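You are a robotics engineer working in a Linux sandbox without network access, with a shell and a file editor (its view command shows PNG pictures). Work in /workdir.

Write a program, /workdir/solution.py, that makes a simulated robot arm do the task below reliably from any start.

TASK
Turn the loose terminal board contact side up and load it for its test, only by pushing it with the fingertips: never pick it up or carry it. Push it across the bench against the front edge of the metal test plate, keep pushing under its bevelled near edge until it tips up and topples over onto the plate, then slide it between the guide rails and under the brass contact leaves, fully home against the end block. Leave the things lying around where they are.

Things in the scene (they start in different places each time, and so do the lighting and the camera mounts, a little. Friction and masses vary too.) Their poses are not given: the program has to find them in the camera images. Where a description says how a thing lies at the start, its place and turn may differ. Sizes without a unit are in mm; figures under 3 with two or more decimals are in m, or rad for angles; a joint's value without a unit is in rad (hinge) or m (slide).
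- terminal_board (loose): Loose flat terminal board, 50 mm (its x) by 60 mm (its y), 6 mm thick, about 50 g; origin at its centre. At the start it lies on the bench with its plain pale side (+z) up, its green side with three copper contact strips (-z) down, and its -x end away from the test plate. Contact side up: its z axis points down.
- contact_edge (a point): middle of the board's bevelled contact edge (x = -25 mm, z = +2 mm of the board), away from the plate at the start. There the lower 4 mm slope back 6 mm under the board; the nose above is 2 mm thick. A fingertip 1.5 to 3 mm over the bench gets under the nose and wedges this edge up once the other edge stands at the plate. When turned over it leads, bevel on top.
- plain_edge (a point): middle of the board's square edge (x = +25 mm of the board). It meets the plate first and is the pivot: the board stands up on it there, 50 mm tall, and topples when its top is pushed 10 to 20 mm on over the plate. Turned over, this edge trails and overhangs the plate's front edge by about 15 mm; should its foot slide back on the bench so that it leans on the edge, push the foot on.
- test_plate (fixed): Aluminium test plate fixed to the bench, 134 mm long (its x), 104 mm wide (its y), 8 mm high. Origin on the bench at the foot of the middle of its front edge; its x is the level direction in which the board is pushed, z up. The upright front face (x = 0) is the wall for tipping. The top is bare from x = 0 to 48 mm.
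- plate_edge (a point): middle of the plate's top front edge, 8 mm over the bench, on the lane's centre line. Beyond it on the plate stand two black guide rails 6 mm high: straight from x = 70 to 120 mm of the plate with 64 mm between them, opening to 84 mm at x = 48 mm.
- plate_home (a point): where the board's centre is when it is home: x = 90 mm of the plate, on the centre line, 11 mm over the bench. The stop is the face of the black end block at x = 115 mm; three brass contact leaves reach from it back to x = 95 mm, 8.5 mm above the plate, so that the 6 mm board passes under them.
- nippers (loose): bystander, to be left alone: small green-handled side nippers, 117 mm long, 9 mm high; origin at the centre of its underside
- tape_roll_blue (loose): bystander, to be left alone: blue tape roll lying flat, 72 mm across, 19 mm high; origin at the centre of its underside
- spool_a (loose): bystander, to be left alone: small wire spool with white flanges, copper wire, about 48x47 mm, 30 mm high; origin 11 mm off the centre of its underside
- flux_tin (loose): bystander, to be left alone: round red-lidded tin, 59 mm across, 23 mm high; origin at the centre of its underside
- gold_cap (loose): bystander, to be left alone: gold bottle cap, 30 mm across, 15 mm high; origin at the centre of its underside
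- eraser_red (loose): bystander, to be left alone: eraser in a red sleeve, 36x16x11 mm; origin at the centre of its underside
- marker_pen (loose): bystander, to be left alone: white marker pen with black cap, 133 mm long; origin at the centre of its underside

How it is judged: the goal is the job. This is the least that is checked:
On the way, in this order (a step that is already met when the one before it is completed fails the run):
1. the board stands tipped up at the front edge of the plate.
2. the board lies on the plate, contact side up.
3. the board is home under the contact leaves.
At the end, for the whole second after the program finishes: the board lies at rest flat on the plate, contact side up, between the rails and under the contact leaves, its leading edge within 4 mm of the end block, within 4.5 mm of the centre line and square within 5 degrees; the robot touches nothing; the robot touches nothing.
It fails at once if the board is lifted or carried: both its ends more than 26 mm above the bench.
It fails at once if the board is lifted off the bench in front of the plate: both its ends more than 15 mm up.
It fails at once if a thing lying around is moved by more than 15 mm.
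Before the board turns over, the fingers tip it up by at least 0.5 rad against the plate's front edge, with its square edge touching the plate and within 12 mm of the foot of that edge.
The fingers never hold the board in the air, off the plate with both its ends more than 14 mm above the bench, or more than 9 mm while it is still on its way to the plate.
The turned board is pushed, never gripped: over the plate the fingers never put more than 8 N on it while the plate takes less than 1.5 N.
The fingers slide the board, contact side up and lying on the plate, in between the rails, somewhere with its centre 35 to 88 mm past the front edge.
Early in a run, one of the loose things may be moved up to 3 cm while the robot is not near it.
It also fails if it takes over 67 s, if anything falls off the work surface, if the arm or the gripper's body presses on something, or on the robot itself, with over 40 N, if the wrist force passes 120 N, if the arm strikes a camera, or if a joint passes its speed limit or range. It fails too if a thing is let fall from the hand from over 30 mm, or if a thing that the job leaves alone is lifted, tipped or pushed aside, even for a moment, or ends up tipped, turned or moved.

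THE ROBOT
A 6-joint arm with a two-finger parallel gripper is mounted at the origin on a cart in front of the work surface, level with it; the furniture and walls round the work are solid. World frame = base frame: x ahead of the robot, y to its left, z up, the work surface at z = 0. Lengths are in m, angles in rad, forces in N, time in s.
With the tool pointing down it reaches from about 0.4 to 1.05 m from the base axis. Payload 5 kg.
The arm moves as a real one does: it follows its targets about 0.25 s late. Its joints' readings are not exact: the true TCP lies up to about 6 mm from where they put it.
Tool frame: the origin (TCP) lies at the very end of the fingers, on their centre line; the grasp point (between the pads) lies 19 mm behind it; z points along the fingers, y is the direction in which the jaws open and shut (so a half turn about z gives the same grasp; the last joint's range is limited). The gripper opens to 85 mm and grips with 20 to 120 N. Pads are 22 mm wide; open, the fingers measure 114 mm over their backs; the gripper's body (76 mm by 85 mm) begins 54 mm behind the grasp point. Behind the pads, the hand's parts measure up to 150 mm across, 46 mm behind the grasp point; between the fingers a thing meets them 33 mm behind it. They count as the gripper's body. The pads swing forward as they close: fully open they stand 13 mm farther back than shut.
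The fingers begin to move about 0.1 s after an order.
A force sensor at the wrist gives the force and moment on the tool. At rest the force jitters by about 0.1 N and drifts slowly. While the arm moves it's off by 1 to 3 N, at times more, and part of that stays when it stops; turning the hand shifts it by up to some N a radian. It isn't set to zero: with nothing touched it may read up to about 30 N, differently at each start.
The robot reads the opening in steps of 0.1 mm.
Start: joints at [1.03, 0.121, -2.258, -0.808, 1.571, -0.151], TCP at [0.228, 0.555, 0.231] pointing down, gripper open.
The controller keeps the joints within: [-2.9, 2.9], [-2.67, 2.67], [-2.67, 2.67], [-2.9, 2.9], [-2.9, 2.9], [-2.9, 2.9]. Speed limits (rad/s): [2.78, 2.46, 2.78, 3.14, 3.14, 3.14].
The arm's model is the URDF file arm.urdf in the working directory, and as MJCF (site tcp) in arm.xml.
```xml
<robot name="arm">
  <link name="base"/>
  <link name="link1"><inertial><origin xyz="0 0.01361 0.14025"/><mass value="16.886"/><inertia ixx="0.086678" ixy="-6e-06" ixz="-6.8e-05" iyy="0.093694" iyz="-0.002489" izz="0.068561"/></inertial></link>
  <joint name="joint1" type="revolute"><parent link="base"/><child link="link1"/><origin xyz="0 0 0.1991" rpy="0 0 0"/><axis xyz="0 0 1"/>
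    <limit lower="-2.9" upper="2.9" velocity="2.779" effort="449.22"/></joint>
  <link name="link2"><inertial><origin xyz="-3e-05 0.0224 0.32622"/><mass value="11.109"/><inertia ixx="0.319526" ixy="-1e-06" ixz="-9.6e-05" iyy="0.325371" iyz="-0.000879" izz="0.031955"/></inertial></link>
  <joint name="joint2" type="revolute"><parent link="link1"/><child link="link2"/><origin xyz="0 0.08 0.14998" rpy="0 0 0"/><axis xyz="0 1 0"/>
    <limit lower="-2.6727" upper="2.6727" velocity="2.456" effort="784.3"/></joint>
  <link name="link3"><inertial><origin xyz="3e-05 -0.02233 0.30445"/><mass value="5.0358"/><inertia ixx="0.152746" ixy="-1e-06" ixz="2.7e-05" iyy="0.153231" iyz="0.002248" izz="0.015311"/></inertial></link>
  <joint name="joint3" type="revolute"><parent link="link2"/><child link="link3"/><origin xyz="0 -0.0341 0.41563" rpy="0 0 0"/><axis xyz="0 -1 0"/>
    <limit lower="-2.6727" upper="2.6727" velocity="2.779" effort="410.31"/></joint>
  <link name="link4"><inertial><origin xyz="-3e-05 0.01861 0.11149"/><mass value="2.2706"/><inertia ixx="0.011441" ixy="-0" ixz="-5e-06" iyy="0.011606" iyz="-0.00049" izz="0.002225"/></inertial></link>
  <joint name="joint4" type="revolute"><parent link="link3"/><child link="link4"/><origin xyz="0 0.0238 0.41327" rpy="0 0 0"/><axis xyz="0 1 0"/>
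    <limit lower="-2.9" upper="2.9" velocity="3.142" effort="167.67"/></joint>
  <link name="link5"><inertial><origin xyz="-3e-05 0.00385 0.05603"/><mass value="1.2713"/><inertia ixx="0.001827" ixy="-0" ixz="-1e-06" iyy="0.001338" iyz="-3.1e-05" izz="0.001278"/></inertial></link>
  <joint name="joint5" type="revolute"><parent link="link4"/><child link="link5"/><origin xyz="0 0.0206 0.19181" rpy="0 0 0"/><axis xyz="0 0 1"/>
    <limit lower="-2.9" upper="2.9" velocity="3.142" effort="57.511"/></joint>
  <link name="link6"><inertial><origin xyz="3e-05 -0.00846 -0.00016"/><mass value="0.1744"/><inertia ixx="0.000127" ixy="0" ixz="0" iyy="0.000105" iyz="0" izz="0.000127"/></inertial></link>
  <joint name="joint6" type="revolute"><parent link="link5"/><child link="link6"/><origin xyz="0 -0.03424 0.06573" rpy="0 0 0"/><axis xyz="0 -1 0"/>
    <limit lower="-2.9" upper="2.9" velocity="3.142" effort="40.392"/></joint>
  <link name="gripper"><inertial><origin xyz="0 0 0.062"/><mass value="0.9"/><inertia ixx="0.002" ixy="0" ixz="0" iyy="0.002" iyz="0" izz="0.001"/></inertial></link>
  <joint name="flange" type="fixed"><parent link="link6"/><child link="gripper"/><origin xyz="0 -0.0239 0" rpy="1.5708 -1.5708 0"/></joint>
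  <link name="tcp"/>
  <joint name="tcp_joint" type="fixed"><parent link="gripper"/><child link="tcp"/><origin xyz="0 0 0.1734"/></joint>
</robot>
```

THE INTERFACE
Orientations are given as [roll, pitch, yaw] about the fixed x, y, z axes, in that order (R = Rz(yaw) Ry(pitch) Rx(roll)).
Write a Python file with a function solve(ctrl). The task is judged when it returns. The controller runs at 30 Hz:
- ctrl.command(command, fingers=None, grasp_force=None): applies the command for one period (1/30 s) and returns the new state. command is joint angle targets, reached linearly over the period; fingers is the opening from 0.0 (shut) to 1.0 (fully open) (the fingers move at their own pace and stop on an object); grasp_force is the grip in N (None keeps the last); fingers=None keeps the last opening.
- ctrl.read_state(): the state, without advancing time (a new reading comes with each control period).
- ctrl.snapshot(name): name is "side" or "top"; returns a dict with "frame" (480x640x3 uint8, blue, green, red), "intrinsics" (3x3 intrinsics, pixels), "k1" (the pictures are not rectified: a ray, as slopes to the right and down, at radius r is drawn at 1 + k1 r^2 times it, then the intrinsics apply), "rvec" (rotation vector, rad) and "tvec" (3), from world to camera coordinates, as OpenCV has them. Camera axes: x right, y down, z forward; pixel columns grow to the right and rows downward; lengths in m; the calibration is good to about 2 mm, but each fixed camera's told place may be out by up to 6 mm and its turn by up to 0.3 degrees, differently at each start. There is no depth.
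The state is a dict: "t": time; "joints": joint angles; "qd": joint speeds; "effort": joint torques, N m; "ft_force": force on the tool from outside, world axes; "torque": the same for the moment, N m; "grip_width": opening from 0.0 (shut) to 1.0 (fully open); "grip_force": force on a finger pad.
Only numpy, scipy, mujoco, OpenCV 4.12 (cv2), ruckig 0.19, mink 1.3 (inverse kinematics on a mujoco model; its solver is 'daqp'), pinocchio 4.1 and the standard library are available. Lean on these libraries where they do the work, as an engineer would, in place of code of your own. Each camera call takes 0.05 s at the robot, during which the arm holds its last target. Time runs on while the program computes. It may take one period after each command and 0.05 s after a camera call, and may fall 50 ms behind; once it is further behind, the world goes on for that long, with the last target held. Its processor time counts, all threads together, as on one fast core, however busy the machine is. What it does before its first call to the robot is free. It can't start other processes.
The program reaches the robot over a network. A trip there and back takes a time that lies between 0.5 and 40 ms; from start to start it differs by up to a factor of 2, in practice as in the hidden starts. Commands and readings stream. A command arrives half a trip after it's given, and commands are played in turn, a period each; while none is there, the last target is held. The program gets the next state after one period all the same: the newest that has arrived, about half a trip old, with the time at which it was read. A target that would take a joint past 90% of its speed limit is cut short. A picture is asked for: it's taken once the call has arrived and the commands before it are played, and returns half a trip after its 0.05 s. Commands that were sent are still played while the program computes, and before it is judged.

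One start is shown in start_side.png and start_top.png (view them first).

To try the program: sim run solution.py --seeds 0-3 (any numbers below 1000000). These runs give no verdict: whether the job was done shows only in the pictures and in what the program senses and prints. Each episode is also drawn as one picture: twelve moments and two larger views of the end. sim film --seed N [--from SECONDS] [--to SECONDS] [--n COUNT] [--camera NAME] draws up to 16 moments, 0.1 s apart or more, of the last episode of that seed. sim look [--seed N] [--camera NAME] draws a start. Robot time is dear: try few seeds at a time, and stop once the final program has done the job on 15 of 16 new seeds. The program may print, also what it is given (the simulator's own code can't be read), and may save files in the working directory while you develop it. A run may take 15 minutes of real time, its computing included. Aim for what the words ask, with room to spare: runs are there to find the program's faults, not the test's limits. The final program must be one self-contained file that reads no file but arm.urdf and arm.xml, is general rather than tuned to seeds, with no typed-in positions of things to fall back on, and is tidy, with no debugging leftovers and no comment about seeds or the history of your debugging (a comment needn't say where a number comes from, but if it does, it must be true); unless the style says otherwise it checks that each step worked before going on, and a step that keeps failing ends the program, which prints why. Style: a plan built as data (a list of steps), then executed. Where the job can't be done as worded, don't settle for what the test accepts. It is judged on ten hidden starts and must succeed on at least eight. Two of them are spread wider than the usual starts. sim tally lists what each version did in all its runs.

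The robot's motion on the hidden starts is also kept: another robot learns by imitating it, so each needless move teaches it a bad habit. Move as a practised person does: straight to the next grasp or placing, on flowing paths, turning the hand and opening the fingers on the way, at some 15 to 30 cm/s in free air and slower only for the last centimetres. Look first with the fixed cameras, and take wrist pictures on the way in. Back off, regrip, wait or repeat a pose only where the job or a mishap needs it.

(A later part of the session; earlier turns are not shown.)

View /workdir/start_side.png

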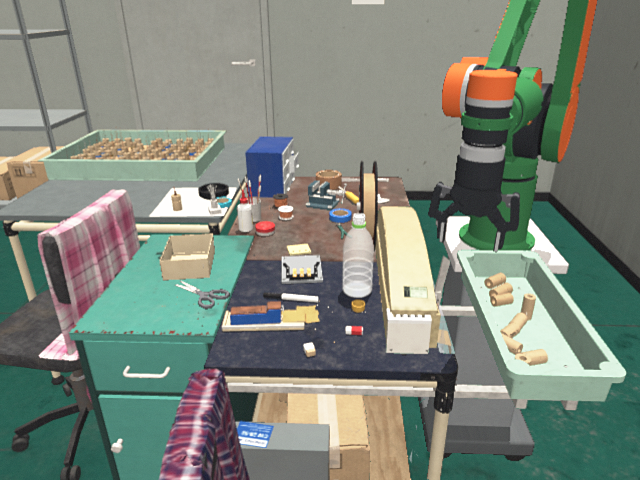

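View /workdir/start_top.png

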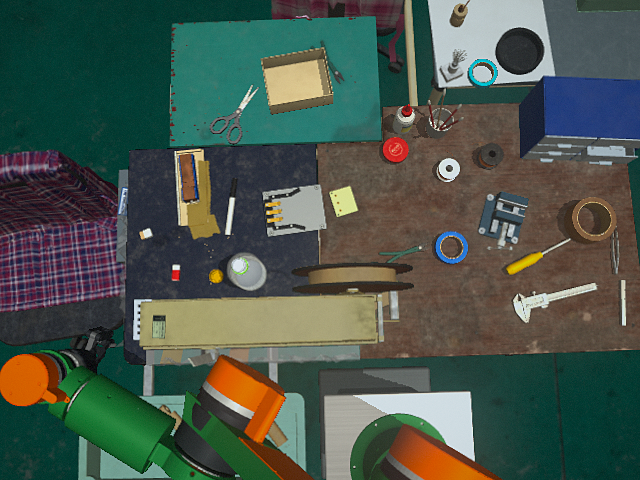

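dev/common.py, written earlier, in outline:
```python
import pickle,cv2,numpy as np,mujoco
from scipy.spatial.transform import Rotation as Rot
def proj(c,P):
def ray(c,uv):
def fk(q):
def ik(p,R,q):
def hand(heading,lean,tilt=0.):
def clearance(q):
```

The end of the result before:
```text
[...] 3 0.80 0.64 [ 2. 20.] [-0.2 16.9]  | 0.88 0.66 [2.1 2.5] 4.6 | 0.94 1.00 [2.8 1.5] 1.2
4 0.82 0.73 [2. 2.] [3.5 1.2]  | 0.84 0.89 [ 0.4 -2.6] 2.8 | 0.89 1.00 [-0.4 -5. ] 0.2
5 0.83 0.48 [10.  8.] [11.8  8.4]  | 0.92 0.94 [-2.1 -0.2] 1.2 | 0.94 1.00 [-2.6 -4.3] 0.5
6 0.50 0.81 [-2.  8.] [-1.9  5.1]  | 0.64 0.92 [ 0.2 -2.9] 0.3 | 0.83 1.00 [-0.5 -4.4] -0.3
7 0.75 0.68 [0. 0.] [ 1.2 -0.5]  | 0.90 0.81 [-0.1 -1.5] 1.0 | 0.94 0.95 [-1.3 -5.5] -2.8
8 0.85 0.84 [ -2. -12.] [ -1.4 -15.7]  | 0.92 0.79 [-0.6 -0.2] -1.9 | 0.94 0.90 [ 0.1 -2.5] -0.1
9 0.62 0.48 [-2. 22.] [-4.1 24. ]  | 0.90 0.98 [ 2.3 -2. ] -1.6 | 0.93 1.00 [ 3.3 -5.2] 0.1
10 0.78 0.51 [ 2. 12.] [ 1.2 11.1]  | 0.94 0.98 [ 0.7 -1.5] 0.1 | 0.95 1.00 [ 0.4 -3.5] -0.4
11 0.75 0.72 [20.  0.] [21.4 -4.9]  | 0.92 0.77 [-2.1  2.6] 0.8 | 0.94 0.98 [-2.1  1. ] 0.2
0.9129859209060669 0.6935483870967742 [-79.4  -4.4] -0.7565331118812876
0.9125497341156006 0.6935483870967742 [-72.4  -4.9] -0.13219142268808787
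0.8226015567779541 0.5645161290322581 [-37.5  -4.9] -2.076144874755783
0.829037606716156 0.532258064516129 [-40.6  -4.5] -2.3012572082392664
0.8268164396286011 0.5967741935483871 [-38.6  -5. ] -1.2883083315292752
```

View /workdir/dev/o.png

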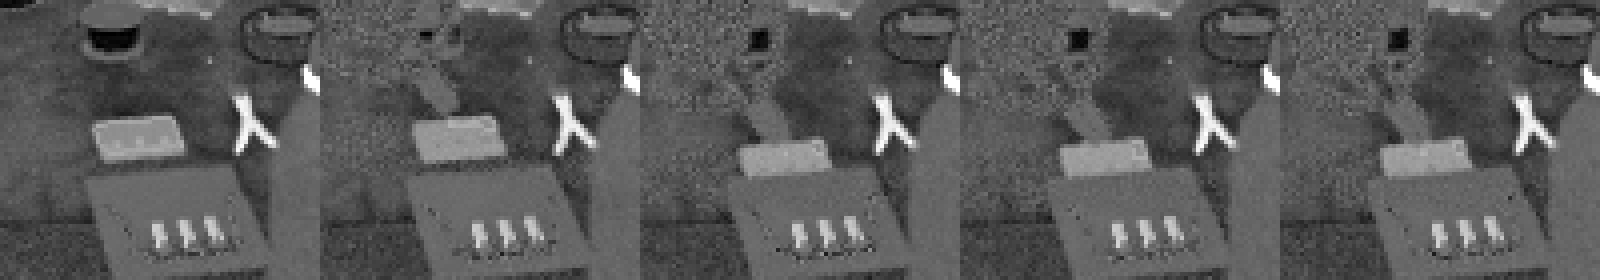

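```bash
cd /workdir; cat > solution.py <<'E'
"""Turn the terminal board over against the test plate and slide it home, by pushing only.

The shut fingers are the pusher. The hand leans outward, away from the base, so that the wrist link
passes over the tall reel that stands between the robot and the lane.

Board and hand poses are kept in the plate's frame: x along the lane, y to its left, z up.
"""
from dataclasses import dataclass
from pathlib import Path
from typing import Callable, Optional

import cv2
import mink
import mujoco
import numpy as np
from ruckig import InputParameter, Ruckig, Trajectory
from scipy.interpolate import BPoly, CubicSpline
from scipy.ndimage import map_coordinates
from scipy.optimize import least_squares
from scipy.spatial.transform import Rotation

DT = 1 / 30

# The job
BOARD_LENGTH, BOARD_WIDTH, BOARD_THICKNESS = 0.050, 0.060, 0.006
HALF = BOARD_LENGTH / 2
NOSE_HEIGHT, NOSE_THICKNESS = 0.004, 0.002
PLATE_HEIGHT = 0.008
HOME = 0.090                    # the board's centre when it is home
LINED_UP = 0.042                # the board's centre just before it enters the straight rails

# The cell
REEL = np.array([[0.365, -0.035, 0.0], [0.412, 0.220, 0.252]])    # box round the fixed reel
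WRIST_RADIUS, ELBOW_RADIUS, ELBOW_LENGTH = 0.044, 0.056, 0.18     # link 4, and joint 4's housing
REEL_MARGIN = 0.015

# The pusher
PAD_CORNER = np.array([0.011, 0.008, 0.0])    # lowest front corner of the leaning pads, tool frame
SKIM = 0.0016                   # fingertip height over whatever it passes
PUSH_TILT = np.radians(-1)      # meets the board with the widest part of the pads
LIFT_TILT = np.radians(15)      # turns the fingertip in under the rising edge
STAND_OFF = 0.020               # comes down this far behind the board
SIDEWAYS = 0.4                  # steepest diagonal push that does not slip on the pads
OFF_CENTRE = 0.014              # farthest push from the middle of an edge
GYRATION = 0.022                # effective friction radius of the sliding board
PRELOAD = 0.0014                # the target leads by this much to keep the board pressed to the plate
STIFFNESS = 22e3                # N/m between the joints' reading of the fingertip and a contact
TOUCH = 3.0                     # N

# Speeds, m/s
FREE, NEAR, PUSH, LIFT, FEEL = 0.30, 0.12, 0.05, 0.035, 0.009


# ---------------------------------------------------------------- geometry

def rot2(angle):
    c, s = np.cos(angle), np.sin(angle)
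    return np.array([[c, -s], [s, c]])


def place(pose, points):
    """Points given in the frame of a planar pose (x, y, yaw), expressed in its parent frame."""
    out = np.array(points, float)
    out[..., :2] = out[..., :2] @ rot2(pose[2]).T + pose[:2]
    return out


def compose(frame, pose):
    return np.r_[place(frame, pose[:2]), frame[2] + pose[2]]


def relative(frame, pose):
    return np.r_[rot2(-frame[2]) @ (pose[:2] - frame[:2]), pose[2] - frame[2]]


def rectangle(x0, x1, y0, y1, z):
    return np.array([[x0, y0, z], [x1, y0, z], [x1, y1, z], [x0, y1, z]])


def bezier(*control):
    return BPoly(np.array(control)[:, None], [0, 1])(np.linspace(0, 1, 60))


# ---------------------------------------------------------------- vision

PLATE_TOP = rectangle(0, 0.134, -0.052, 0.052, PLATE_HEIGHT)
BOARD_TOP = rectangle(-HALF, HALF, -BOARD_WIDTH / 2, BOARD_WIDTH / 2, BOARD_THICKNESS)
RAIL = [rectangle(0.070, 0.120, 0.032, 0.038, 0.014),
        np.array([[0.048, 0.042, 0.014], [0.070, 0.032, 0.014], [0.070, 0.038, 0.014], [0.050, 0.048, 0.014]])]

# A look is a list of (points, shade): convex solids, painted in turn on a background of shade 0.
PLATE_LOOK = ([(PLATE_TOP, 1.0), (rectangle(0.100, 0.128, -0.028, 0.028, 0.016), 0.2)]
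              + [(np.vstack([part, part - [0, 0, 0.006]]) * [1, side, 1], 0.0) for part in RAIL for side in (1, -1)])
BOARD_LOOK = [(np.vstack([BOARD_TOP, rectangle(0.006 - HALF, HALF, -BOARD_WIDTH / 2, BOARD_WIDTH / 2, 0)]), 1.0)]
TURNED_LOOK = [(np.vstack([BOARD_TOP, BOARD_TOP * [1, 1, 0]]) + [0, 0, PLATE_HEIGHT], 1.0)]
PAD_FLANKS = [np.array([[0.011, side * y, z] for y in (0.0012, 0.0075) for z in (-0.0375, -0.001)]) for side in (1, -1)]


class Picture:
    """One camera frame with its projection; `shift` (pixels) corrects the told pose of the camera."""

    ZOOM = 3

    def __init__(self, shot, shift=(0.0, 0.0)):
        self.bgr = shot["frame"].astype(np.float32)
        self.intrinsics, self.k1 = np.asarray(shot["intrinsics"]), shot["k1"]
        self.rvec, self.tvec = np.asarray(shot["rvec"], float), np.asarray(shot["tvec"], float)
        self.rotation = cv2.Rodrigues(self.rvec)[0]
        self.shift = np.array(shift)

    def project(self, points):
        local = points @ self.rotation.T + self.tvec
        xy = local[..., :2] / local[..., 2:]
        xy = xy * (1 + self.k1 * (xy ** 2).sum(-1, keepdims=True))
        return xy * np.diag(self.intrinsics)[:2] + self.intrinsics[:2, 2] + self.shift

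    def point_at(self, pixel, z):
        """The point at height z that is seen at a pixel."""
        xy = cv2.undistortPoints((pixel - self.shift)[None], self.intrinsics, np.array([self.k1, 0, 0, 0]))
        eye, ray = -self.rotation.T @ self.tvec, self.rotation.T @ np.r_[xy.ravel(), 1]
        return eye + ray * (z - eye[2]) / ray[2]

    def mix(self, blue, green, red):
        return cv2.transform(self.bgr, np.array([[blue, green, red]], np.float32))

    def greenness(self):
        """High on both faces of the board, low on bench and plate, and nearly blind to shadows."""
        return np.minimum(self.mix(-1, 2, -1) / (self.mix(1, 1, 1) + 30), 0.15)

    def match(self, image, look, reach, border=3, zoom=ZOOM):
        """Correlates a look (world points) with the image: score, and its best shift within reach, in pixels."""
        solids = [(self.project(points), shade) for points, shade in look]
        corners = np.vstack([uv for uv, _ in solids])
        low = np.floor(corners.min(0)) - border
        size = (np.ceil(corners.max(0)) + border - low).astype(int)
        template = np.zeros((size[1] * 2 * zoom, size[0] * 2 * zoom), np.float32)
        for uv, shade in solids:
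            hull = cv2.convexHull(np.round(((uv - low) * 2 * zoom - 0.5) * 16).astype(np.int32))
            cv2.fillConvexPoly(template, hull, shade, shift=4)
        template = cv2.GaussianBlur(cv2.resize(template, size * zoom, interpolation=cv2.INTER_AREA), (0, 0), zoom / 2)
        window = cv2.getRectSubPix(image, (size + 2 * reach).tolist(), (low + size / 2).tolist())
        window = cv2.resize(window, None, fx=zoom, fy=zoom, interpolation=cv2.INTER_LINEAR)
        _, score, _, best = cv2.minMaxLoc(cv2.matchTemplate(window, template, cv2.TM_CCOEFF_NORMED))
        return score, np.array(best) / zoom - reach

    def search(self, image, look, guess, turns, reach, zoom=ZOOM):
        """The best planar world pose of a look near a guess, and its score."""
        middle = look[0][0].mean(0)
        centre = place(guess, middle)
        found = []
        for yaw in guess[2] + np.radians(turns):
            pose = np.r_[centre[:2] - rot2(yaw) @ middle[:2], yaw]
            score, shift = self.match(image, [(place(pose, p), shade) for p, shade in look], reach, 4, zoom)
            found.append((score, pose, shift))
        score, pose, shift = max(found, key=lambda item: item[0])
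        pose[:2] += (self.point_at(self.project(centre) + shift, centre[2]) - centre)[:2]
        return pose, score

    def fit_outline(self, image, corners, pose):
        """Refines the pose of a bright flat polygon on its edges; also gives the share of edge found."""
        along = np.linspace(0.08, 0.92, 24)[:, None]
        sides = list(zip(corners, np.roll(corners, -1, 0)))
        points = np.vstack([a + (b - a) * along for a, b in sides])
        ahead = np.vstack([a + (b - a) * (along + 0.01) for a, b in sides])
        for reach in (3, 2, 1.5):
            uv = self.project(place(pose, points))
            tangent = self.project(place(pose, ahead)) - uv
            inward = tangent[:, ::-1] * [1, -1] / np.linalg.norm(tangent, axis=1, keepdims=True)
            steps = np.arange(-reach - 0.5, reach + 0.6, 0.25)
            probe = uv[:, None] + inward[:, None] * steps[:, None]
            profile = map_coordinates(image, [probe[..., 1], probe[..., 0]], order=1)
            rise, steps = profile[:, 4:] - profile[:, :-4], steps[2:-2]
            weight = np.clip(rise - 0.5 * rise.max(1, keepdims=True), 0, None) + 1e-6
            edge = uv + inward * (weight @ steps / weight.sum(1))[:, None]
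            seen = rise.max(1) > 12

            def misses(trial):
                return ((self.project(place(trial, points)) - edge) * inward).sum(1) * seen

            pose = least_squares(misses, pose, loss="cauchy", f_scale=0.35, x_scale="jac", max_nfev=10).x
        return pose, np.mean(seen & (np.abs(misses(pose)) < 0.6))


# ---------------------------------------------------------------- arm

class Arm:
    """Moves the pushing point of the fingertips.

    A hand pose is (x, y, z, heading, lean, tilt) in the plate's frame: the pads' flanks face along
    `heading`, `lean` rolls the hand to the right of it and `tilt` swings the fingertips ahead.
    """

    DOWN = np.diag([1.0, -1.0, -1.0])

    def __init__(self, ctrl):
        self.ctrl = ctrl
        model = mujoco.MjModel.from_xml_path(str(Path(__file__).with_name("arm.xml")))
        self.config = mink.Configuration(model)
        self.task = mink.FrameTask("tcp", "site", position_cost=1.0, orientation_cost=0.3)
        self.frame = np.zeros(3)        # the plate's pose in the world
        self.tip = np.zeros(3)          # the pushing point in the tool frame
        self.error = np.zeros(3)        # true pushing point less the joints' reading of it
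        self.pose = self.state = self.target = None
        self.speed = 0.0
        self.forces = []

    def orientation(self, pose):
        angles = [self.frame[2] + pose[3], -pose[5], pose[4]]
        return Rotation.from_euler("ZYX", angles).as_matrix() @ self.DOWN

    def tool(self, joints):
        self.config.update(joints)
        tcp = self.config.get_transform_frame_to_world("tcp", "site")
        return tcp.translation(), tcp.rotation().as_matrix()

    def read_pose(self):
        position, rotation = self.tool(self.state["joints"])
        point = position + rotation @ self.tip
        heading, pitch, lean = Rotation.from_matrix(rotation @ self.DOWN).as_euler("ZYX")
        x, y, heading = relative(self.frame, np.r_[point[:2], heading])
        return np.r_[np.array([x, y, point[2]]) + self.error, heading, lean, -pitch]

    def solve_joints(self, pose, joints):
        rotation = self.orientation(pose)
        position = place(self.frame, pose[:3] - self.error) - rotation @ self.tip
        self.task.set_target(mink.SE3.from_rotation_and_translation(mink.SO3.from_matrix(rotation), position))
        self.config.update(joints)
        for _ in range(30):
            velocity = mink.solve_ik(self.config, [self.task], 1.0, "daqp", damping=1e-6)
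            self.config.integrate_inplace(velocity / max(1.0, 3 * np.abs(velocity).max()), 1.0)
            if np.abs(velocity).max() < 1e-4:
                break
        return self.config.q

    def reel_clearance(self, pose):
        self.solve_joints(pose, self.target)
        link = self.config.data.body("link4")
        axes, wrist = link.xmat.reshape(3, 3), self.config.data.body("link6").xpos
        elbow = link.xpos + axes[:, 1] * ((wrist - link.xpos) @ axes[:, 1])
        gaps = []
        for end, radius in ((wrist, WRIST_RADIUS), (elbow - ELBOW_LENGTH * axes[:, 1], ELBOW_RADIUS)):
            axis = np.linspace(elbow, end, 30)
            gaps.append(np.linalg.norm(axis - np.clip(axis, *REEL), axis=1).min() - radius)
        return min(gaps)

    def correct(self, error):
        """Takes a measured position error of the hand into account, without moving it."""
        self.error += error
        self.pose[:3] += error

    def command(self, pose):
        self.pose = np.array(pose)
        self.target = self.solve_joints(self.pose, self.target)
        self.state = self.ctrl.command(self.target, fingers=0.0, grasp_force=60)
        self.forces.append(place([0, 0, -self.frame[2]], self.state["ft_force"]))

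    def follow(self, path, speed, end_speed=0.0, until=None):
        """Runs along a path of hand poses from the present speed. True if `until` cut it short."""
        path = np.vstack([self.pose, path])
        steps = np.linalg.norm(np.diff(path, axis=0) * [1, 1, 1, 0.05, 0.05, 0.05], axis=1)
        path, distance = path[np.r_[True, steps > 1e-7]], np.r_[0, np.cumsum(steps[steps > 1e-7])]
        ask, profile = InputParameter(1), Trajectory(1)
        ask.current_velocity, ask.target_velocity = [self.speed], [end_speed]
        ask.target_position = [distance[-1]]
        ask.max_velocity, ask.max_acceleration, ask.max_jerk = [speed], [0.6], [6.0]
        Ruckig(1).calculate(ask, profile)
        for time in np.linspace(0, profile.duration, max(1, round(profile.duration / DT)) + 1)[1:]:
            (covered,), (self.speed,), _ = profile.at_time(time)
            self.command([np.interp(covered, distance, column) for column in path.T])
            if until and until():
                self.speed = 0.0
                return True
        self.speed = end_speed
        return False

    def resistance(self, direction):
        """How much the force against a direction of travel has grown in the last half second."""
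        recent = np.array(self.forces[-18:]) @ direction
        return np.median(recent[:9]) - recent[-1]

    def feel(self, direction, distance):
        """Creeps on until something resists: where the contact began, or None."""
        direction = np.array(direction, float)
        goal = self.pose + np.r_[direction * distance, 0, 0, 0]
        if not self.follow([goal], FEEL, until=lambda: self.resistance(direction) > TOUCH):
            return None
        return self.read_pose()[:3] - direction * self.resistance(direction) / STIFFNESS


# ---------------------------------------------------------------- the job

class Failed(Exception):
    """A step did not have the effect it should."""


def require(condition, why):
    if not condition:
        raise Failed(why)


class Job:
    def __init__(self, ctrl):
        self.ctrl = ctrl
        self.arm = Arm(ctrl)
        self.plate = None               # in the world
        self.board = None               # in the plate's frame
        self.side_shift = np.zeros(2)
        self.lean = 0.0

    # -- helpers

    def hand(self, x, y, z, heading=0.0, tilt=PUSH_TILT):
        return np.array([x, y, z, heading, self.lean, tilt])

    def behind(self, board, offset, gap, z):
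        """The hand pose square to the board's trailing edge, `offset` to the left of its middle."""
        return self.hand(*place(board, [-HALF - gap, offset]), z, board[2])

    def side_view(self):
        picture = Picture(self.ctrl.snapshot("side"), self.side_shift)
        self.arm.state = self.ctrl.read_state()
        return picture

    def find_board(self, picture, look, guess, reach):
        image, pose = picture.greenness(), compose(self.plate, guess)
        pose, score = picture.search(image, look, pose, [0], reach, zoom=1)
        pose, score = picture.search(image, look, pose, np.arange(-18, 19, 2), 2)
        return relative(self.plate, pose), score

    def plan_push(self, goal_x):
        """One steady turn and slide that squares the board and takes it towards the centre line.

        Gives the point of the trailing edge to push at, and the board's poses on the way.
        """
        x, y, yaw = self.board
        forward = max(goal_x - x, 0.005)
        slope = np.clip(np.arctan2(-y, forward) - yaw / 2, -np.arctan(SIDEWAYS), np.arctan(SIDEWAYS))
        offset = np.clip(yaw * GYRATION ** 2 / forward - HALF * np.tan(slope), -OFF_CENTRE, OFF_CENTRE)
        share = np.linspace(0, 1, 30)
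        sideways = forward * share * np.tan(slope + yaw * (1 - share / 2))
        return offset, np.c_[x + forward * share, y + sideways, yaw * (1 - share)]

    # -- steps

    def survey(self):
        top, side = (Picture(self.ctrl.snapshot(name)) for name in ("top", "side"))
        blue = top.mix(1, 0, 0)
        in_view = np.r_[top.point_at(top.intrinsics[:2, 2], 0)[:2], np.pi / 2]
        plate, _ = top.search(blue, PLATE_LOOK, in_view, np.arange(-42, 43, 6), 110, zoom=1)
        plate, score = top.search(blue, PLATE_LOOK, plate, np.arange(-4, 5, 2), 4, zoom=1)
        plate, share = top.fit_outline(blue, PLATE_TOP, plate)
        require(score > 0.5 and share > 0.35, "the test plate is not in the top picture")

        pale = top.mix(-1, 1.3, 0)
        board, score = top.search(pale, BOARD_LOOK, compose(plate, [-0.07, 0, 0]), np.arange(-40, 41, 5), 35, zoom=1)
        board, share = top.fit_outline(pale, BOARD_TOP, board)
        require(score > 0.6 and share > 0.4, "the board is not in front of the plate")

        look = [(place(plate, points), shade) for points, shade in PLATE_LOOK]
        score, self.side_shift = side.match(side.mix(1, 0, 0), look, 12)
        require(score > 0.35, "the test plate is not in the side picture")
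        self.plate = self.arm.frame = plate
        self.board = relative(plate, board)

    def choose_lean(self):
        """The least lean that keeps the wrist over the reel all along the lane."""
        arm = self.arm
        arm.state = self.ctrl.read_state()
        arm.target = arm.state["joints"]
        for self.lean in np.radians(np.arange(22, 49, 2)):
            middle = (BOARD_THICKNESS - SKIM) / np.tan(2 * self.lean)   # of the pads' width at the board's top
            arm.tip = PAD_CORNER - middle * np.array([0, np.cos(self.lean), -np.sin(self.lean)])
            poses = (self.behind(self.board, OFF_CENTRE, STAND_OFF, 0), self.hand(-BOARD_LENGTH, OFF_CENTRE, 0),
                     self.hand(HOME - HALF, 0, PLATE_HEIGHT))
            if all(arm.reel_clearance(pose) > REEL_MARGIN for pose in poses):
                arm.pose = arm.read_pose()
                return
        raise Failed("the lane is too close to the reel for the wrist to clear it")

    def reach(self):
        """Swings out round the bottle and the reel and down behind the board, with a last look on the way."""
        arm = self.arm
        over = self.behind(self.board, self.plan_push(-HALF)[0], STAND_OFF, 0.045)
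        outward = place([0, 0, -self.plate[2]], [1, 0, 0])
        first = arm.pose + np.r_[0.30 * outward + [0, 0, 0.08], (over - arm.pose)[3:] / 2]
        arm.follow(bezier(arm.pose, first, over + np.r_[0.03 * outward + [0.05, 0, 0.16], 0, 0, 0], over), FREE, NEAR)
        seen, score = self.find_board(self.side_view(), BOARD_LOOK, self.board, 16)
        require(score > 0.55, "the board is no longer in front of the plate")
        change = seen - self.board
        print("DBG relook", change * [1e3, 1e3, 57.3], score)
        if abs(change[0]) > 0.008 or abs(change[1]) > 0.004:
            self.board = seen
        low = self.behind(self.board, self.plan_push(-HALF)[0], STAND_OFF, 0.007)
        arm.follow(bezier(arm.pose, arm.pose - [0, 0, 0.012, 0, 0, 0], low + [0, 0, 0.02, 0, 0, 0], low), NEAR, FEEL)

    def touch_bench(self):
        """Finds the true height of the fingertips by touch, and their true place in the side picture."""
        arm = self.arm
        contact = arm.feel([0, 0, -1], 0.020)
        require(contact is not None, "the fingertips did not meet the bench")
        arm.correct([0, 0, -contact[2]])
        arm.command(np.r_[arm.pose[:2], SKIM, arm.pose[3:]])
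        picture = self.side_view()
        read = arm.read_pose()
        point, rotation = place(self.plate, read[:3]), arm.orientation(read)
        look = [((flank - arm.tip) @ rotation.T + point, 1.0) for flank in PAD_FLANKS]
        score, shift = picture.match(picture.mix(2, -1, 0), look, 9, border=2)
        require(score > 0.5, "the fingertips are not in the side picture")
        seen = picture.point_at(picture.project(point) + shift, point[2])
        arm.correct(place([0, 0, -self.plate[2]], seen - point))
        print("DBG hand", arm.error * 1e3, score, np.degrees(self.lean))

    def push_to_plate(self):
        arm = self.arm
        offset, poses = self.plan_push(-HALF)
        print("DBG push", self.board * [1e3, 1e3, 57.3], offset * 1e3, poses[-1] * [1e3, 1e3, 57.3])
        path = np.array([self.behind(pose, offset, 0, SKIM) for pose in poses])
        lead_in = bezier(arm.pose, self.behind(self.board, offset, 0.008, SKIM), path[0])
        path = np.vstack([lead_in, path])
        arm.follow(path[path[:, 0] < -BOARD_LENGTH - 0.004], PUSH, FEEL)
        arm.pose[3] = 0.0
        contact = arm.feel([1, 0, 0], 0.018)
        require(contact is not None, "the board did not stop at the plate")
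        print("DBG wall", contact * 1e3)
        arm.correct([-BOARD_LENGTH - contact[0], 0, 0])
        arm.command(np.r_[PRELOAD - BOARD_LENGTH, arm.pose[1:]])
        self.board, score = self.find_board(self.side_view(), BOARD_LOOK, np.array([-HALF, poses[-1, 1], 0]), 8)
        print("DBG at wall", self.board * [1e3, 1e3, 57.3], score)

    def tip_over(self):
        """Rises with the bevelled edge, turning in under it, then pushes the standing board over."""
        arm = self.arm
        y = arm.pose[1]
        way = []
        for angle in np.radians([0, 9, 18, 27, 36, 45]):
            nose = rot2(-angle) @ [-BOARD_LENGTH, NOSE_HEIGHT] - [BOARD_THICKNESS * np.sin(angle), 0]
            tilt = np.interp(angle, [0, np.radians(45)], [PUSH_TILT, LIFT_TILT])
            below = NOSE_HEIGHT - SKIM + 0.003 * angle
            lead = PRELOAD * np.interp(angle, np.radians([20, 45]), [1, 0])
            way.append(self.hand(nose[0] + below * np.tan(tilt) + lead, y, nose[1] - below, 0, tilt))
        way += [self.hand(-0.015, y, 0.038, 0, LIFT_TILT), self.hand(0.010, y, 0.038, 0, LIFT_TILT)]
        path = CubicSpline([0, 1, 2, 3, 4, 5, 8, 11], way, bc_type="natural")
        arm.follow(path(np.linspace(0, 5, 50)), LIFT, LIFT)
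        arm.follow(path(np.linspace(5, 11, 50)), PUSH)
        back = self.hand(-0.022, y, 0.028)
        arm.follow(bezier(arm.pose, arm.pose + [-0.02, 0, 0, 0, 0, 0], back), NEAR)
        for _ in range(6):
            arm.command(arm.pose)
        self.board, score = self.find_board(self.side_view(), TURNED_LOOK, np.array([0.010, self.board[1], 0]), 10)
        print("DBG turned", self.board * [1e3, 1e3, 57.3], score)
        require(score > 0.5, "the board does not lie turned over on the plate")


@dataclass(frozen=True)
class Step:
    name: str
    action: Callable[[Job], None]
    retry_from: Optional[str] = None    # the step to take up again if this one fails


PLAN = [
    Step("survey", Job.survey, retry_from="survey"),
    Step("choose the lean", Job.choose_lean),
    Step("reach behind the board", Job.reach),
    Step("touch the bench", Job.touch_bench),
    Step("push to the plate", Job.push_to_plate),
    Step("tip over", Job.tip_over),
]


def solve(ctrl):
    cv2.setNumThreads(1)
    job = Job(ctrl)
    for step in PLAN:
        try:
            step.action(job)
        except Failed as why:
            print(f"{step.name} failed: {why}")
            return
E
cat > dev/t.py <<'E'
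import sys,glob,time; sys.path.insert(0,'..')
from common import *
import solution as S
cv2.setNumThreads(1)
np.set_printoptions(precision=1,suppress=True,linewidth=200)
class C:
    def __init__(s,d): s.d=d
    def snapshot(s,n): return s.d[n]
    def read_state(s): return s.d['state']
for i in range(12):
    d=pickle.load(open(f's{i}.pkl','rb')); j=S.Job(C(d)); t=time.time(); j.survey(); t1=time.time(); j.choose_lean(); t2=time.time()
    b,sc=j.find_board(j.side_view(),S.BOARD_LOOK,j.board,16)
    print(i,j.plate*[1e3,1e3,57.3],j.board*[1e3,1e3,57.3],j.side_shift,(b-j.board)*[1e3,1e3,57.3],'%.2f'%sc,round(np.degrees(j.lean)),'%.3f %.3f %.3f'%(t1-t,t2-t1,time.time()-t2))
E
cd dev; python3 t.py
```

```text
0 [542.7 102.7  73.2] [-54.8   7.5   5.3] [1.3 4.3] [-10.9  -2.8   0. ] 0.93 34 0.057 0.014 0.014
1 [524.2 110.3 102. ] [-65.3  -4.6   0.4] [-1.3 -1. ] [-3.9  2.8 -6. ] 0.93 30 0.052 0.011 0.014
2 [592.3 115.9  93. ] [-90.9  -1.2  -7.8] [ 0.  -0.3] [-6.8 -0.3 -2. ] 0.92 26 0.051 0.008 0.014
3 [614.7  45.9  76. ] [-65.6   4.3 -10.2] [-1.3  4.3] [-11.6  -2.6  -2. ] 0.91 26 0.048 0.008 0.014
4 [524.8  22.9  82.5] [-92.3  -2.2 -10.4] [-1.  1.] [-7.6 -0.  -2. ] 0.92 32 0.048 0.016 0.014
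5 [567.1  27.2  80.2] [-91.4  -2.6  -8.8] [-3.7  2. ] [-7.7 -0.9  2. ] 0.96 26 0.049 0.008 0.014
6 [472.2  23.7  85.8] [-46.3   2.   -4.1] [0.3 2.3] [-11.7  -2.1   2. ] 0.83 42 0.051 0.020 0.012
7 [502.3  36.3  80.7] [-80.6   6.7   7.5] [-0.3  0.7] [-7.5 -0.5  2. ] 0.93 38 0.049 0.018 0.013
8 [553.4 159.   99.9] [-51.9  -2.2  -3. ] [ 0.7 -1.3] [-8.2  1.  -2. ] 0.93 26 0.054 0.008 0.014
9 [492.9  -5.6  99.3] [-59.7   7.    9.6] [0.3 4. ] [-4.9  0.6  0. ] 0.91 38 0.057 0.020 0.015
10 [513.   65.4  77.9] [-69.4  -6.6   8.3] [-1.   2.7] [-9.8 -1.5  0. ] 0.97 36 0.049 0.017 0.014
11 [511.3  97.1  73.9] [-87.7   7.6  -8.7] [-7.7  0.7] [-12.1  -0.8   2. ] 0.96 44 0.053 0.022 0.014
```

```bash
cd /workdir/dev; cat > t.py <<'E'
import sys,glob,time; sys.path.insert(0,'..')
from common import *
import solution as S
cv2.setNumThreads(1)
np.set_printoptions(precision=1,suppress=True,linewidth=200)
class C:
    def __init__(s,d): s.d=d
    def snapshot(s,n): return s.d[n]
    def read_state(s): return s.d['state']
base=S.PLATE_LOOK
Ds=[pickle.load(open(f's{i}.pkl','rb')) for i in range(12)]
feats={'green':lambda p:p.greenness(),'pale':lambda p:p.mix(-1,1.3,0),'g10':lambda p:np.minimum(p.greenness(),.07),'gy':lambda p:np.clip(p.mix(-1,1,0)/(p.mix(1,1,1)+30),0,.13),'lin':lambda p:p.mix(-1,2,-1),'logpale':lambda p:np.log(np.clip(p.mix(-1,1.5,-.3),0,None)+15)}
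for sh in (0.,.5,.8):
  S.PLATE_LOOK=[(np.vstack([S.PLATE_TOP,S.PLATE_TOP*[1,1,0]]),sh)]+base
  for nm,f in feats.items():
    E=[]
    for d in Ds:
        j=S.Job(C(d)); j.survey(); p=j.side_view(); im=f(p)
        pose,sc=p.search(im,S.BOARD_LOOK,S.compose(j.plate,j.board),np.arange(-12,13,1),4,zoom=4)
        e=S.compose(j.plate,j.board); E.append(np.r_[(pose-e)*[1e3,1e3,57.3],sc*100])
    E=np.array(E); print(sh,nm,E.mean(0),E.std(0),np.abs(E).max(0))
E
python3 t.py
```

```text
0.0 green [-0.4 -8.1  0.2 93. ] [1.  2.3 2.  3.3] [ 2.7 11.8  5.  97.1]
0.0 pale [ -0.2 -10.5   0.9  97.3] [0.8 1.7 1.3 1.5] [ 1.9 13.5  3.  98.8]
0.0 g10 [-0.5 -8.2  0.2 93.2] [1.2 2.3 2.  2.8] [ 3.4 11.8  5.  97.1]
0.0 gy [ 0.2 -4.8  1.1 79.1] [ 2.5 10.7  3.7 12.9] [ 7.4 29.5  7.  96.8]
0.0 lin [-0.2 -9.   0.2 96. ] [1.2 2.1 1.3 2.5] [ 2.6 11.8  3.  98.4]
0.0 logpale [-0.3 -9.8  0.3 96.2] [0.8 2.  2.  2.2] [ 1.9 13.5  5.  98.4]
0.5 green [-1.5 -3.8 -0.8 89.2] [ 3.5  9.6  3.9 15.4] [12.7 27.5 11.  97.6]
0.5 pale [-1.3 -5.7  0.1 92.3] [ 3.5 10.1  3.6 17.8] [12.7 27.5 11.  98.9]
0.5 g10 [-1.5 -3.8 -0.8 88.5] [ 3.5  9.6  3.9 18. ] [12.7 27.5 11.  97.6]
0.5 gy [-1.  -0.3  0.3 75.4] [ 4.3 13.   4.7 18.2] [12.7 29.5  9.  96.8]
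0.5 lin [-1.5 -4.2 -1.2 92.3] [ 3.5  9.7  3.4 14.7] [12.7 27.5 12.  98.4]
0.5 logpale [-1.3 -5.  -0.2 91.3] [ 3.5  9.8  4.2 18.2] [12.7 27.5 11.  98.5]
0.8 green [-1.6 -2.1 -0.8 89.3] [ 3.4  9.   3.6 15.8] [12.7 27.5 11.  97.4]
0.8 pale [-1.4 -3.5 -0.3 92.3] [ 3.5  9.4  3.4 18.3] [12.7 27.5 10.  98.8]
0.8 g10 [-1.6 -2.1 -0.8 88.5] [ 3.4  9.   3.3 18.4] [12.7 27.5 10.  97.4]
0.8 gy [-0.8  1.2 -1.2 75.1] [ 4.7 12.3  4.8 18.6] [12.7 29.5  9.  96.8]
0.8 lin [-1.6 -2.6 -1.3 92.3] [ 3.5  9.2  3.5 14.9] [12.7 27.5 12.  98.4]
0.8 logpale [-1.4 -3.3 -1.  91.3] [ 3.5  9.4  3.8 18.7] [12.7 27.5 10.  98.5]
```

```bash
cd /workdir/dev; cat > t.py <<'E'
import sys,glob,time; sys.path.insert(0,'..')
from common import *
import solution as S
class C:
    def __init__(s,d): s.d=d
    def snapshot(s,n): return s.d[n]
    def read_state(s): return s.d['state']
ims=[]
for i in (0,2,6,11):
    d=pickle.load(open(f's{i}.pkl','rb')); j=S.Job(C(d)); j.survey(); p=j.side_view()
    c=p.project(S.place(j.plate,[.02,0,0])).astype(int)-[40,28]; Z=10
    im=cv2.resize(d['side']['frame'][c[1]:c[1]+60,c[0]:c[0]+80],None,fx=Z,fy=Z,interpolation=0)
    for pose,look in((j.plate,S.PLATE_LOOK),(S.compose(j.plate,j.board),S.BOARD_LOOK)):
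        for P,_ in look: cv2.polylines(im,[cv2.convexHull(((p.project(S.place(pose,P))-c+.5)*Z).astype('i4'))],1,(0,0,255),1)
    ims.append(im)
cv2.imwrite('o.png',np.vstack([np.hstack(ims[:2]),np.hstack(ims[2:])]))
E
python3 t.py
```

View /workdir/dev/o.png

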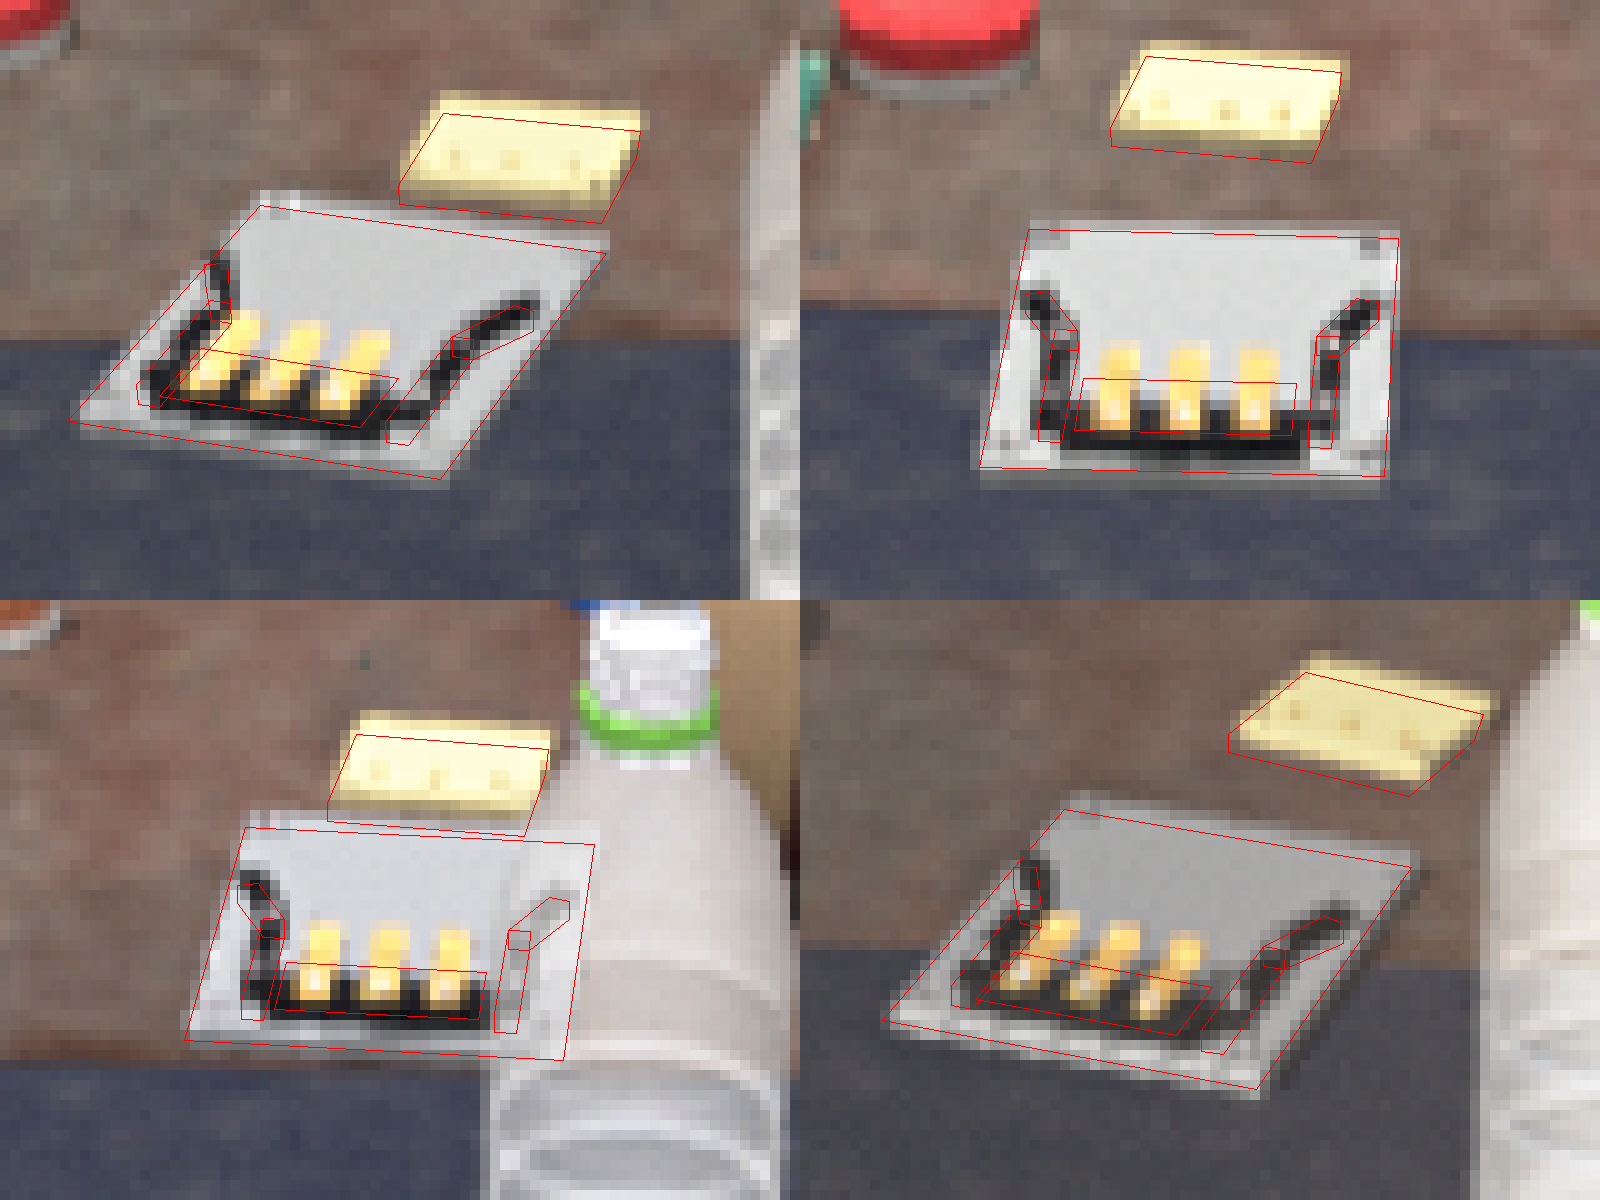

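```bash
cd /workdir; python3 - <<'E'
s=open('solution.py').read()
s=s.replace('''        top, side = (Picture(self.ctrl.snapshot(name)) for name in ("top", "side"))
''','''        """Finds plate and board from above, and lines the side camera up with that view on the board."""
        top, side, top_again = (Picture(self.ctrl.snapshot(name)) for name in ("top", "side", "top"))
''')
s=s.replace('''        pale = top.mix(-1, 1.3, 0)
''','''        pale = top.paleness()
''')
s=s.replace('''        look = [(place(plate, points), shade) for points, shade in PLATE_LOOK]
        score, self.side_shift = side.match(side.mix(1, 0, 0), look, 12)
        require(score > 0.35, "the test plate is not in the side picture")
''','''        again, share = top_again.fit_outline(top_again.paleness(), BOARD_TOP, board)
        require(share > 0.4 and np.linalg.norm((again - board)[:2]) < 0.001, "the board moved between the pictures")

        look = [(place(board, points), shade) for points, shade in BOARD_LOOK]
        score, self.side_shift = max((side.match(image, look, 12) for image in (side.paleness(), side.greenness())),
                                     key=lambda found: found[0])
        require(score > 0.55, "the board is not in the side picture")
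''')
s=s.replace('''    def greenness(self):''','''    def paleness(self):
        """High on the board's plain side."""
        return self.mix(-1, 1.3, 0)

    def greenness(self):''')
s=s.replace('''        image, pose = picture.greenness(), compose(self.plate, guess)
        pose, score = picture.search(image, look, pose, [0], reach, zoom=1)
        pose, score = picture.search(image, look, pose, np.arange(-18, 19, 2), 2)
''','''        found = []
        for image in (picture.paleness(), picture.greenness()):
            pose, _ = picture.search(image, look, compose(self.plate, guess), [0], reach, zoom=1)
            found.append(picture.search(image, look, pose, np.arange(-14, 15, 2), 2))
        pose, score = max(found, key=lambda item: item[1])
''')
s=s.replace('''(rectangle(0.100, 0.128, -0.028, 0.028, 0.016), 0.2)''','''(rectangle(0.105, 0.127, -0.026, 0.026, 0.016), 0.2)''')
open('solution.py','w').write(s)
E
cat > dev/wrap.py <<'E'
import sys,pickle,time,os,numpy as np
sys.path.insert(0,'/workdir')
np.set_printoptions(precision=1,suppress=True,linewidth=200)
import solution as S
def solve(ctrl):
    log=[];pics=[];jobs=[]; cur=['']
    class P:
        def command(s,q,**k):
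            st=ctrl.command(q,**k); a=jobs[0].arm
            log.append((st['t'],cur[0],a.pose.copy(),np.array(q),st['joints'],st['ft_force'],a.error.copy())); return st
        def read_state(s): return ctrl.read_state()
        def snapshot(s,n):
            r=ctrl.snapshot(n); pics.append((n,cur[0],r,ctrl.read_state())); return r
    init=S.Job.__init__
    def ini(s,c): init(s,c); jobs.append(s)
    S.Job.__init__=ini
    def w(st):
        def f(j): cur[0]=st.name; return st.action(j)
        return S.Step(st.name,f,st.retry_from)
    plan=S.PLAN; S.PLAN=[w(x) for x in plan]
    try: S.solve(P())
    finally:
        S.PLAN=plan; S.Job.__init__=init
        j=jobs[0]; name='%d_%d'%tuple(j.plate[:2]*1e3); print('log',name)
        pickle.dump(dict(log=log,pics=pics,plate=j.plate,tip=j.arm.tip,shift=j.side_shift),open('/workdir/dev/runs/%s.pkl'%name,'wb'))
E
cat > dev/show.py <<'E'
import sys; sys.path.insert(0,'/workdir/dev'); sys.path.insert(0,'/workdir')
from common import *
import solution as S
d=pickle.load(open(f'/workdir/dev/runs/{sys.argv[1]}.pkl','rb')); plate=d['plate']
im=[]
for n,tag,x,st in d['pics'][3:]:
    u,v=proj(x,S.place(plate,[.02,0,.01])).astype(int)
    im.append(cv2.resize(x['frame'][v-45:v+35,u-50:u+50],None,fx=5,fy=5,interpolation=cv2.INTER_CUBIC))
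while len(im)%3: im.append(im[0]*0)
cv2.imwrite('/workdir/dev/o.png',np.vstack([np.hstack(im[i:i+3]) for i in range(0,len(im),3)]))
np.set_printoptions(precision=1,suppress=True,linewidth=200)
f0=[x[5] for x in d['log'] if x[1].startswith('reach')][-1]
if len(sys.argv)>2:
  for t,tag,pose,qc,q,f,err in d['log'][::int(sys.argv[2])]:
    if t<float(sys.argv[3]): continue
    p,R=fk(q); p=p+R@d['tip']; p=np.r_[S.rot2(-plate[2])@(p[:2]-plate[:2]),p[2]]+err
    print('%.2f'%t,tag[:5],pose[:3]*1e3,p*1e3,S.place([0,0,-plate[2]],f-f0))
E
mkdir -p dev/runs; sim run dev/wrap.py --seeds 0
```

```text
seed 0: ran (11.49 s, 0.06 s of it while the program computed)
  peaks (forces smoothed over 0.04 s; joint_speed as a share of its limit): {'wrist_N': 20.15, 'joint_speed': 0.22}
  printed:
    DBG relook [ 0.  -0.1  4. ] 0.9619341492652893
    DBG hand [ 0.4 -9.4  3.3] 0.7351232767105103 34.0
    DBG push [-54.8   7.5   5.3] 8.977940384491081 [-25.   0.   0.]
    DBG wall [-50.9   9.8   1.6]
    DBG at wall [-27.9   1.8   6. ] 0.9020885229110718
    DBG turned [ 5.5  2.2 -2. ] 0.8225475549697876
    log 542_102
seed 0 drawn, picture: /workdir/pics/film_16_0.png
1 run
```

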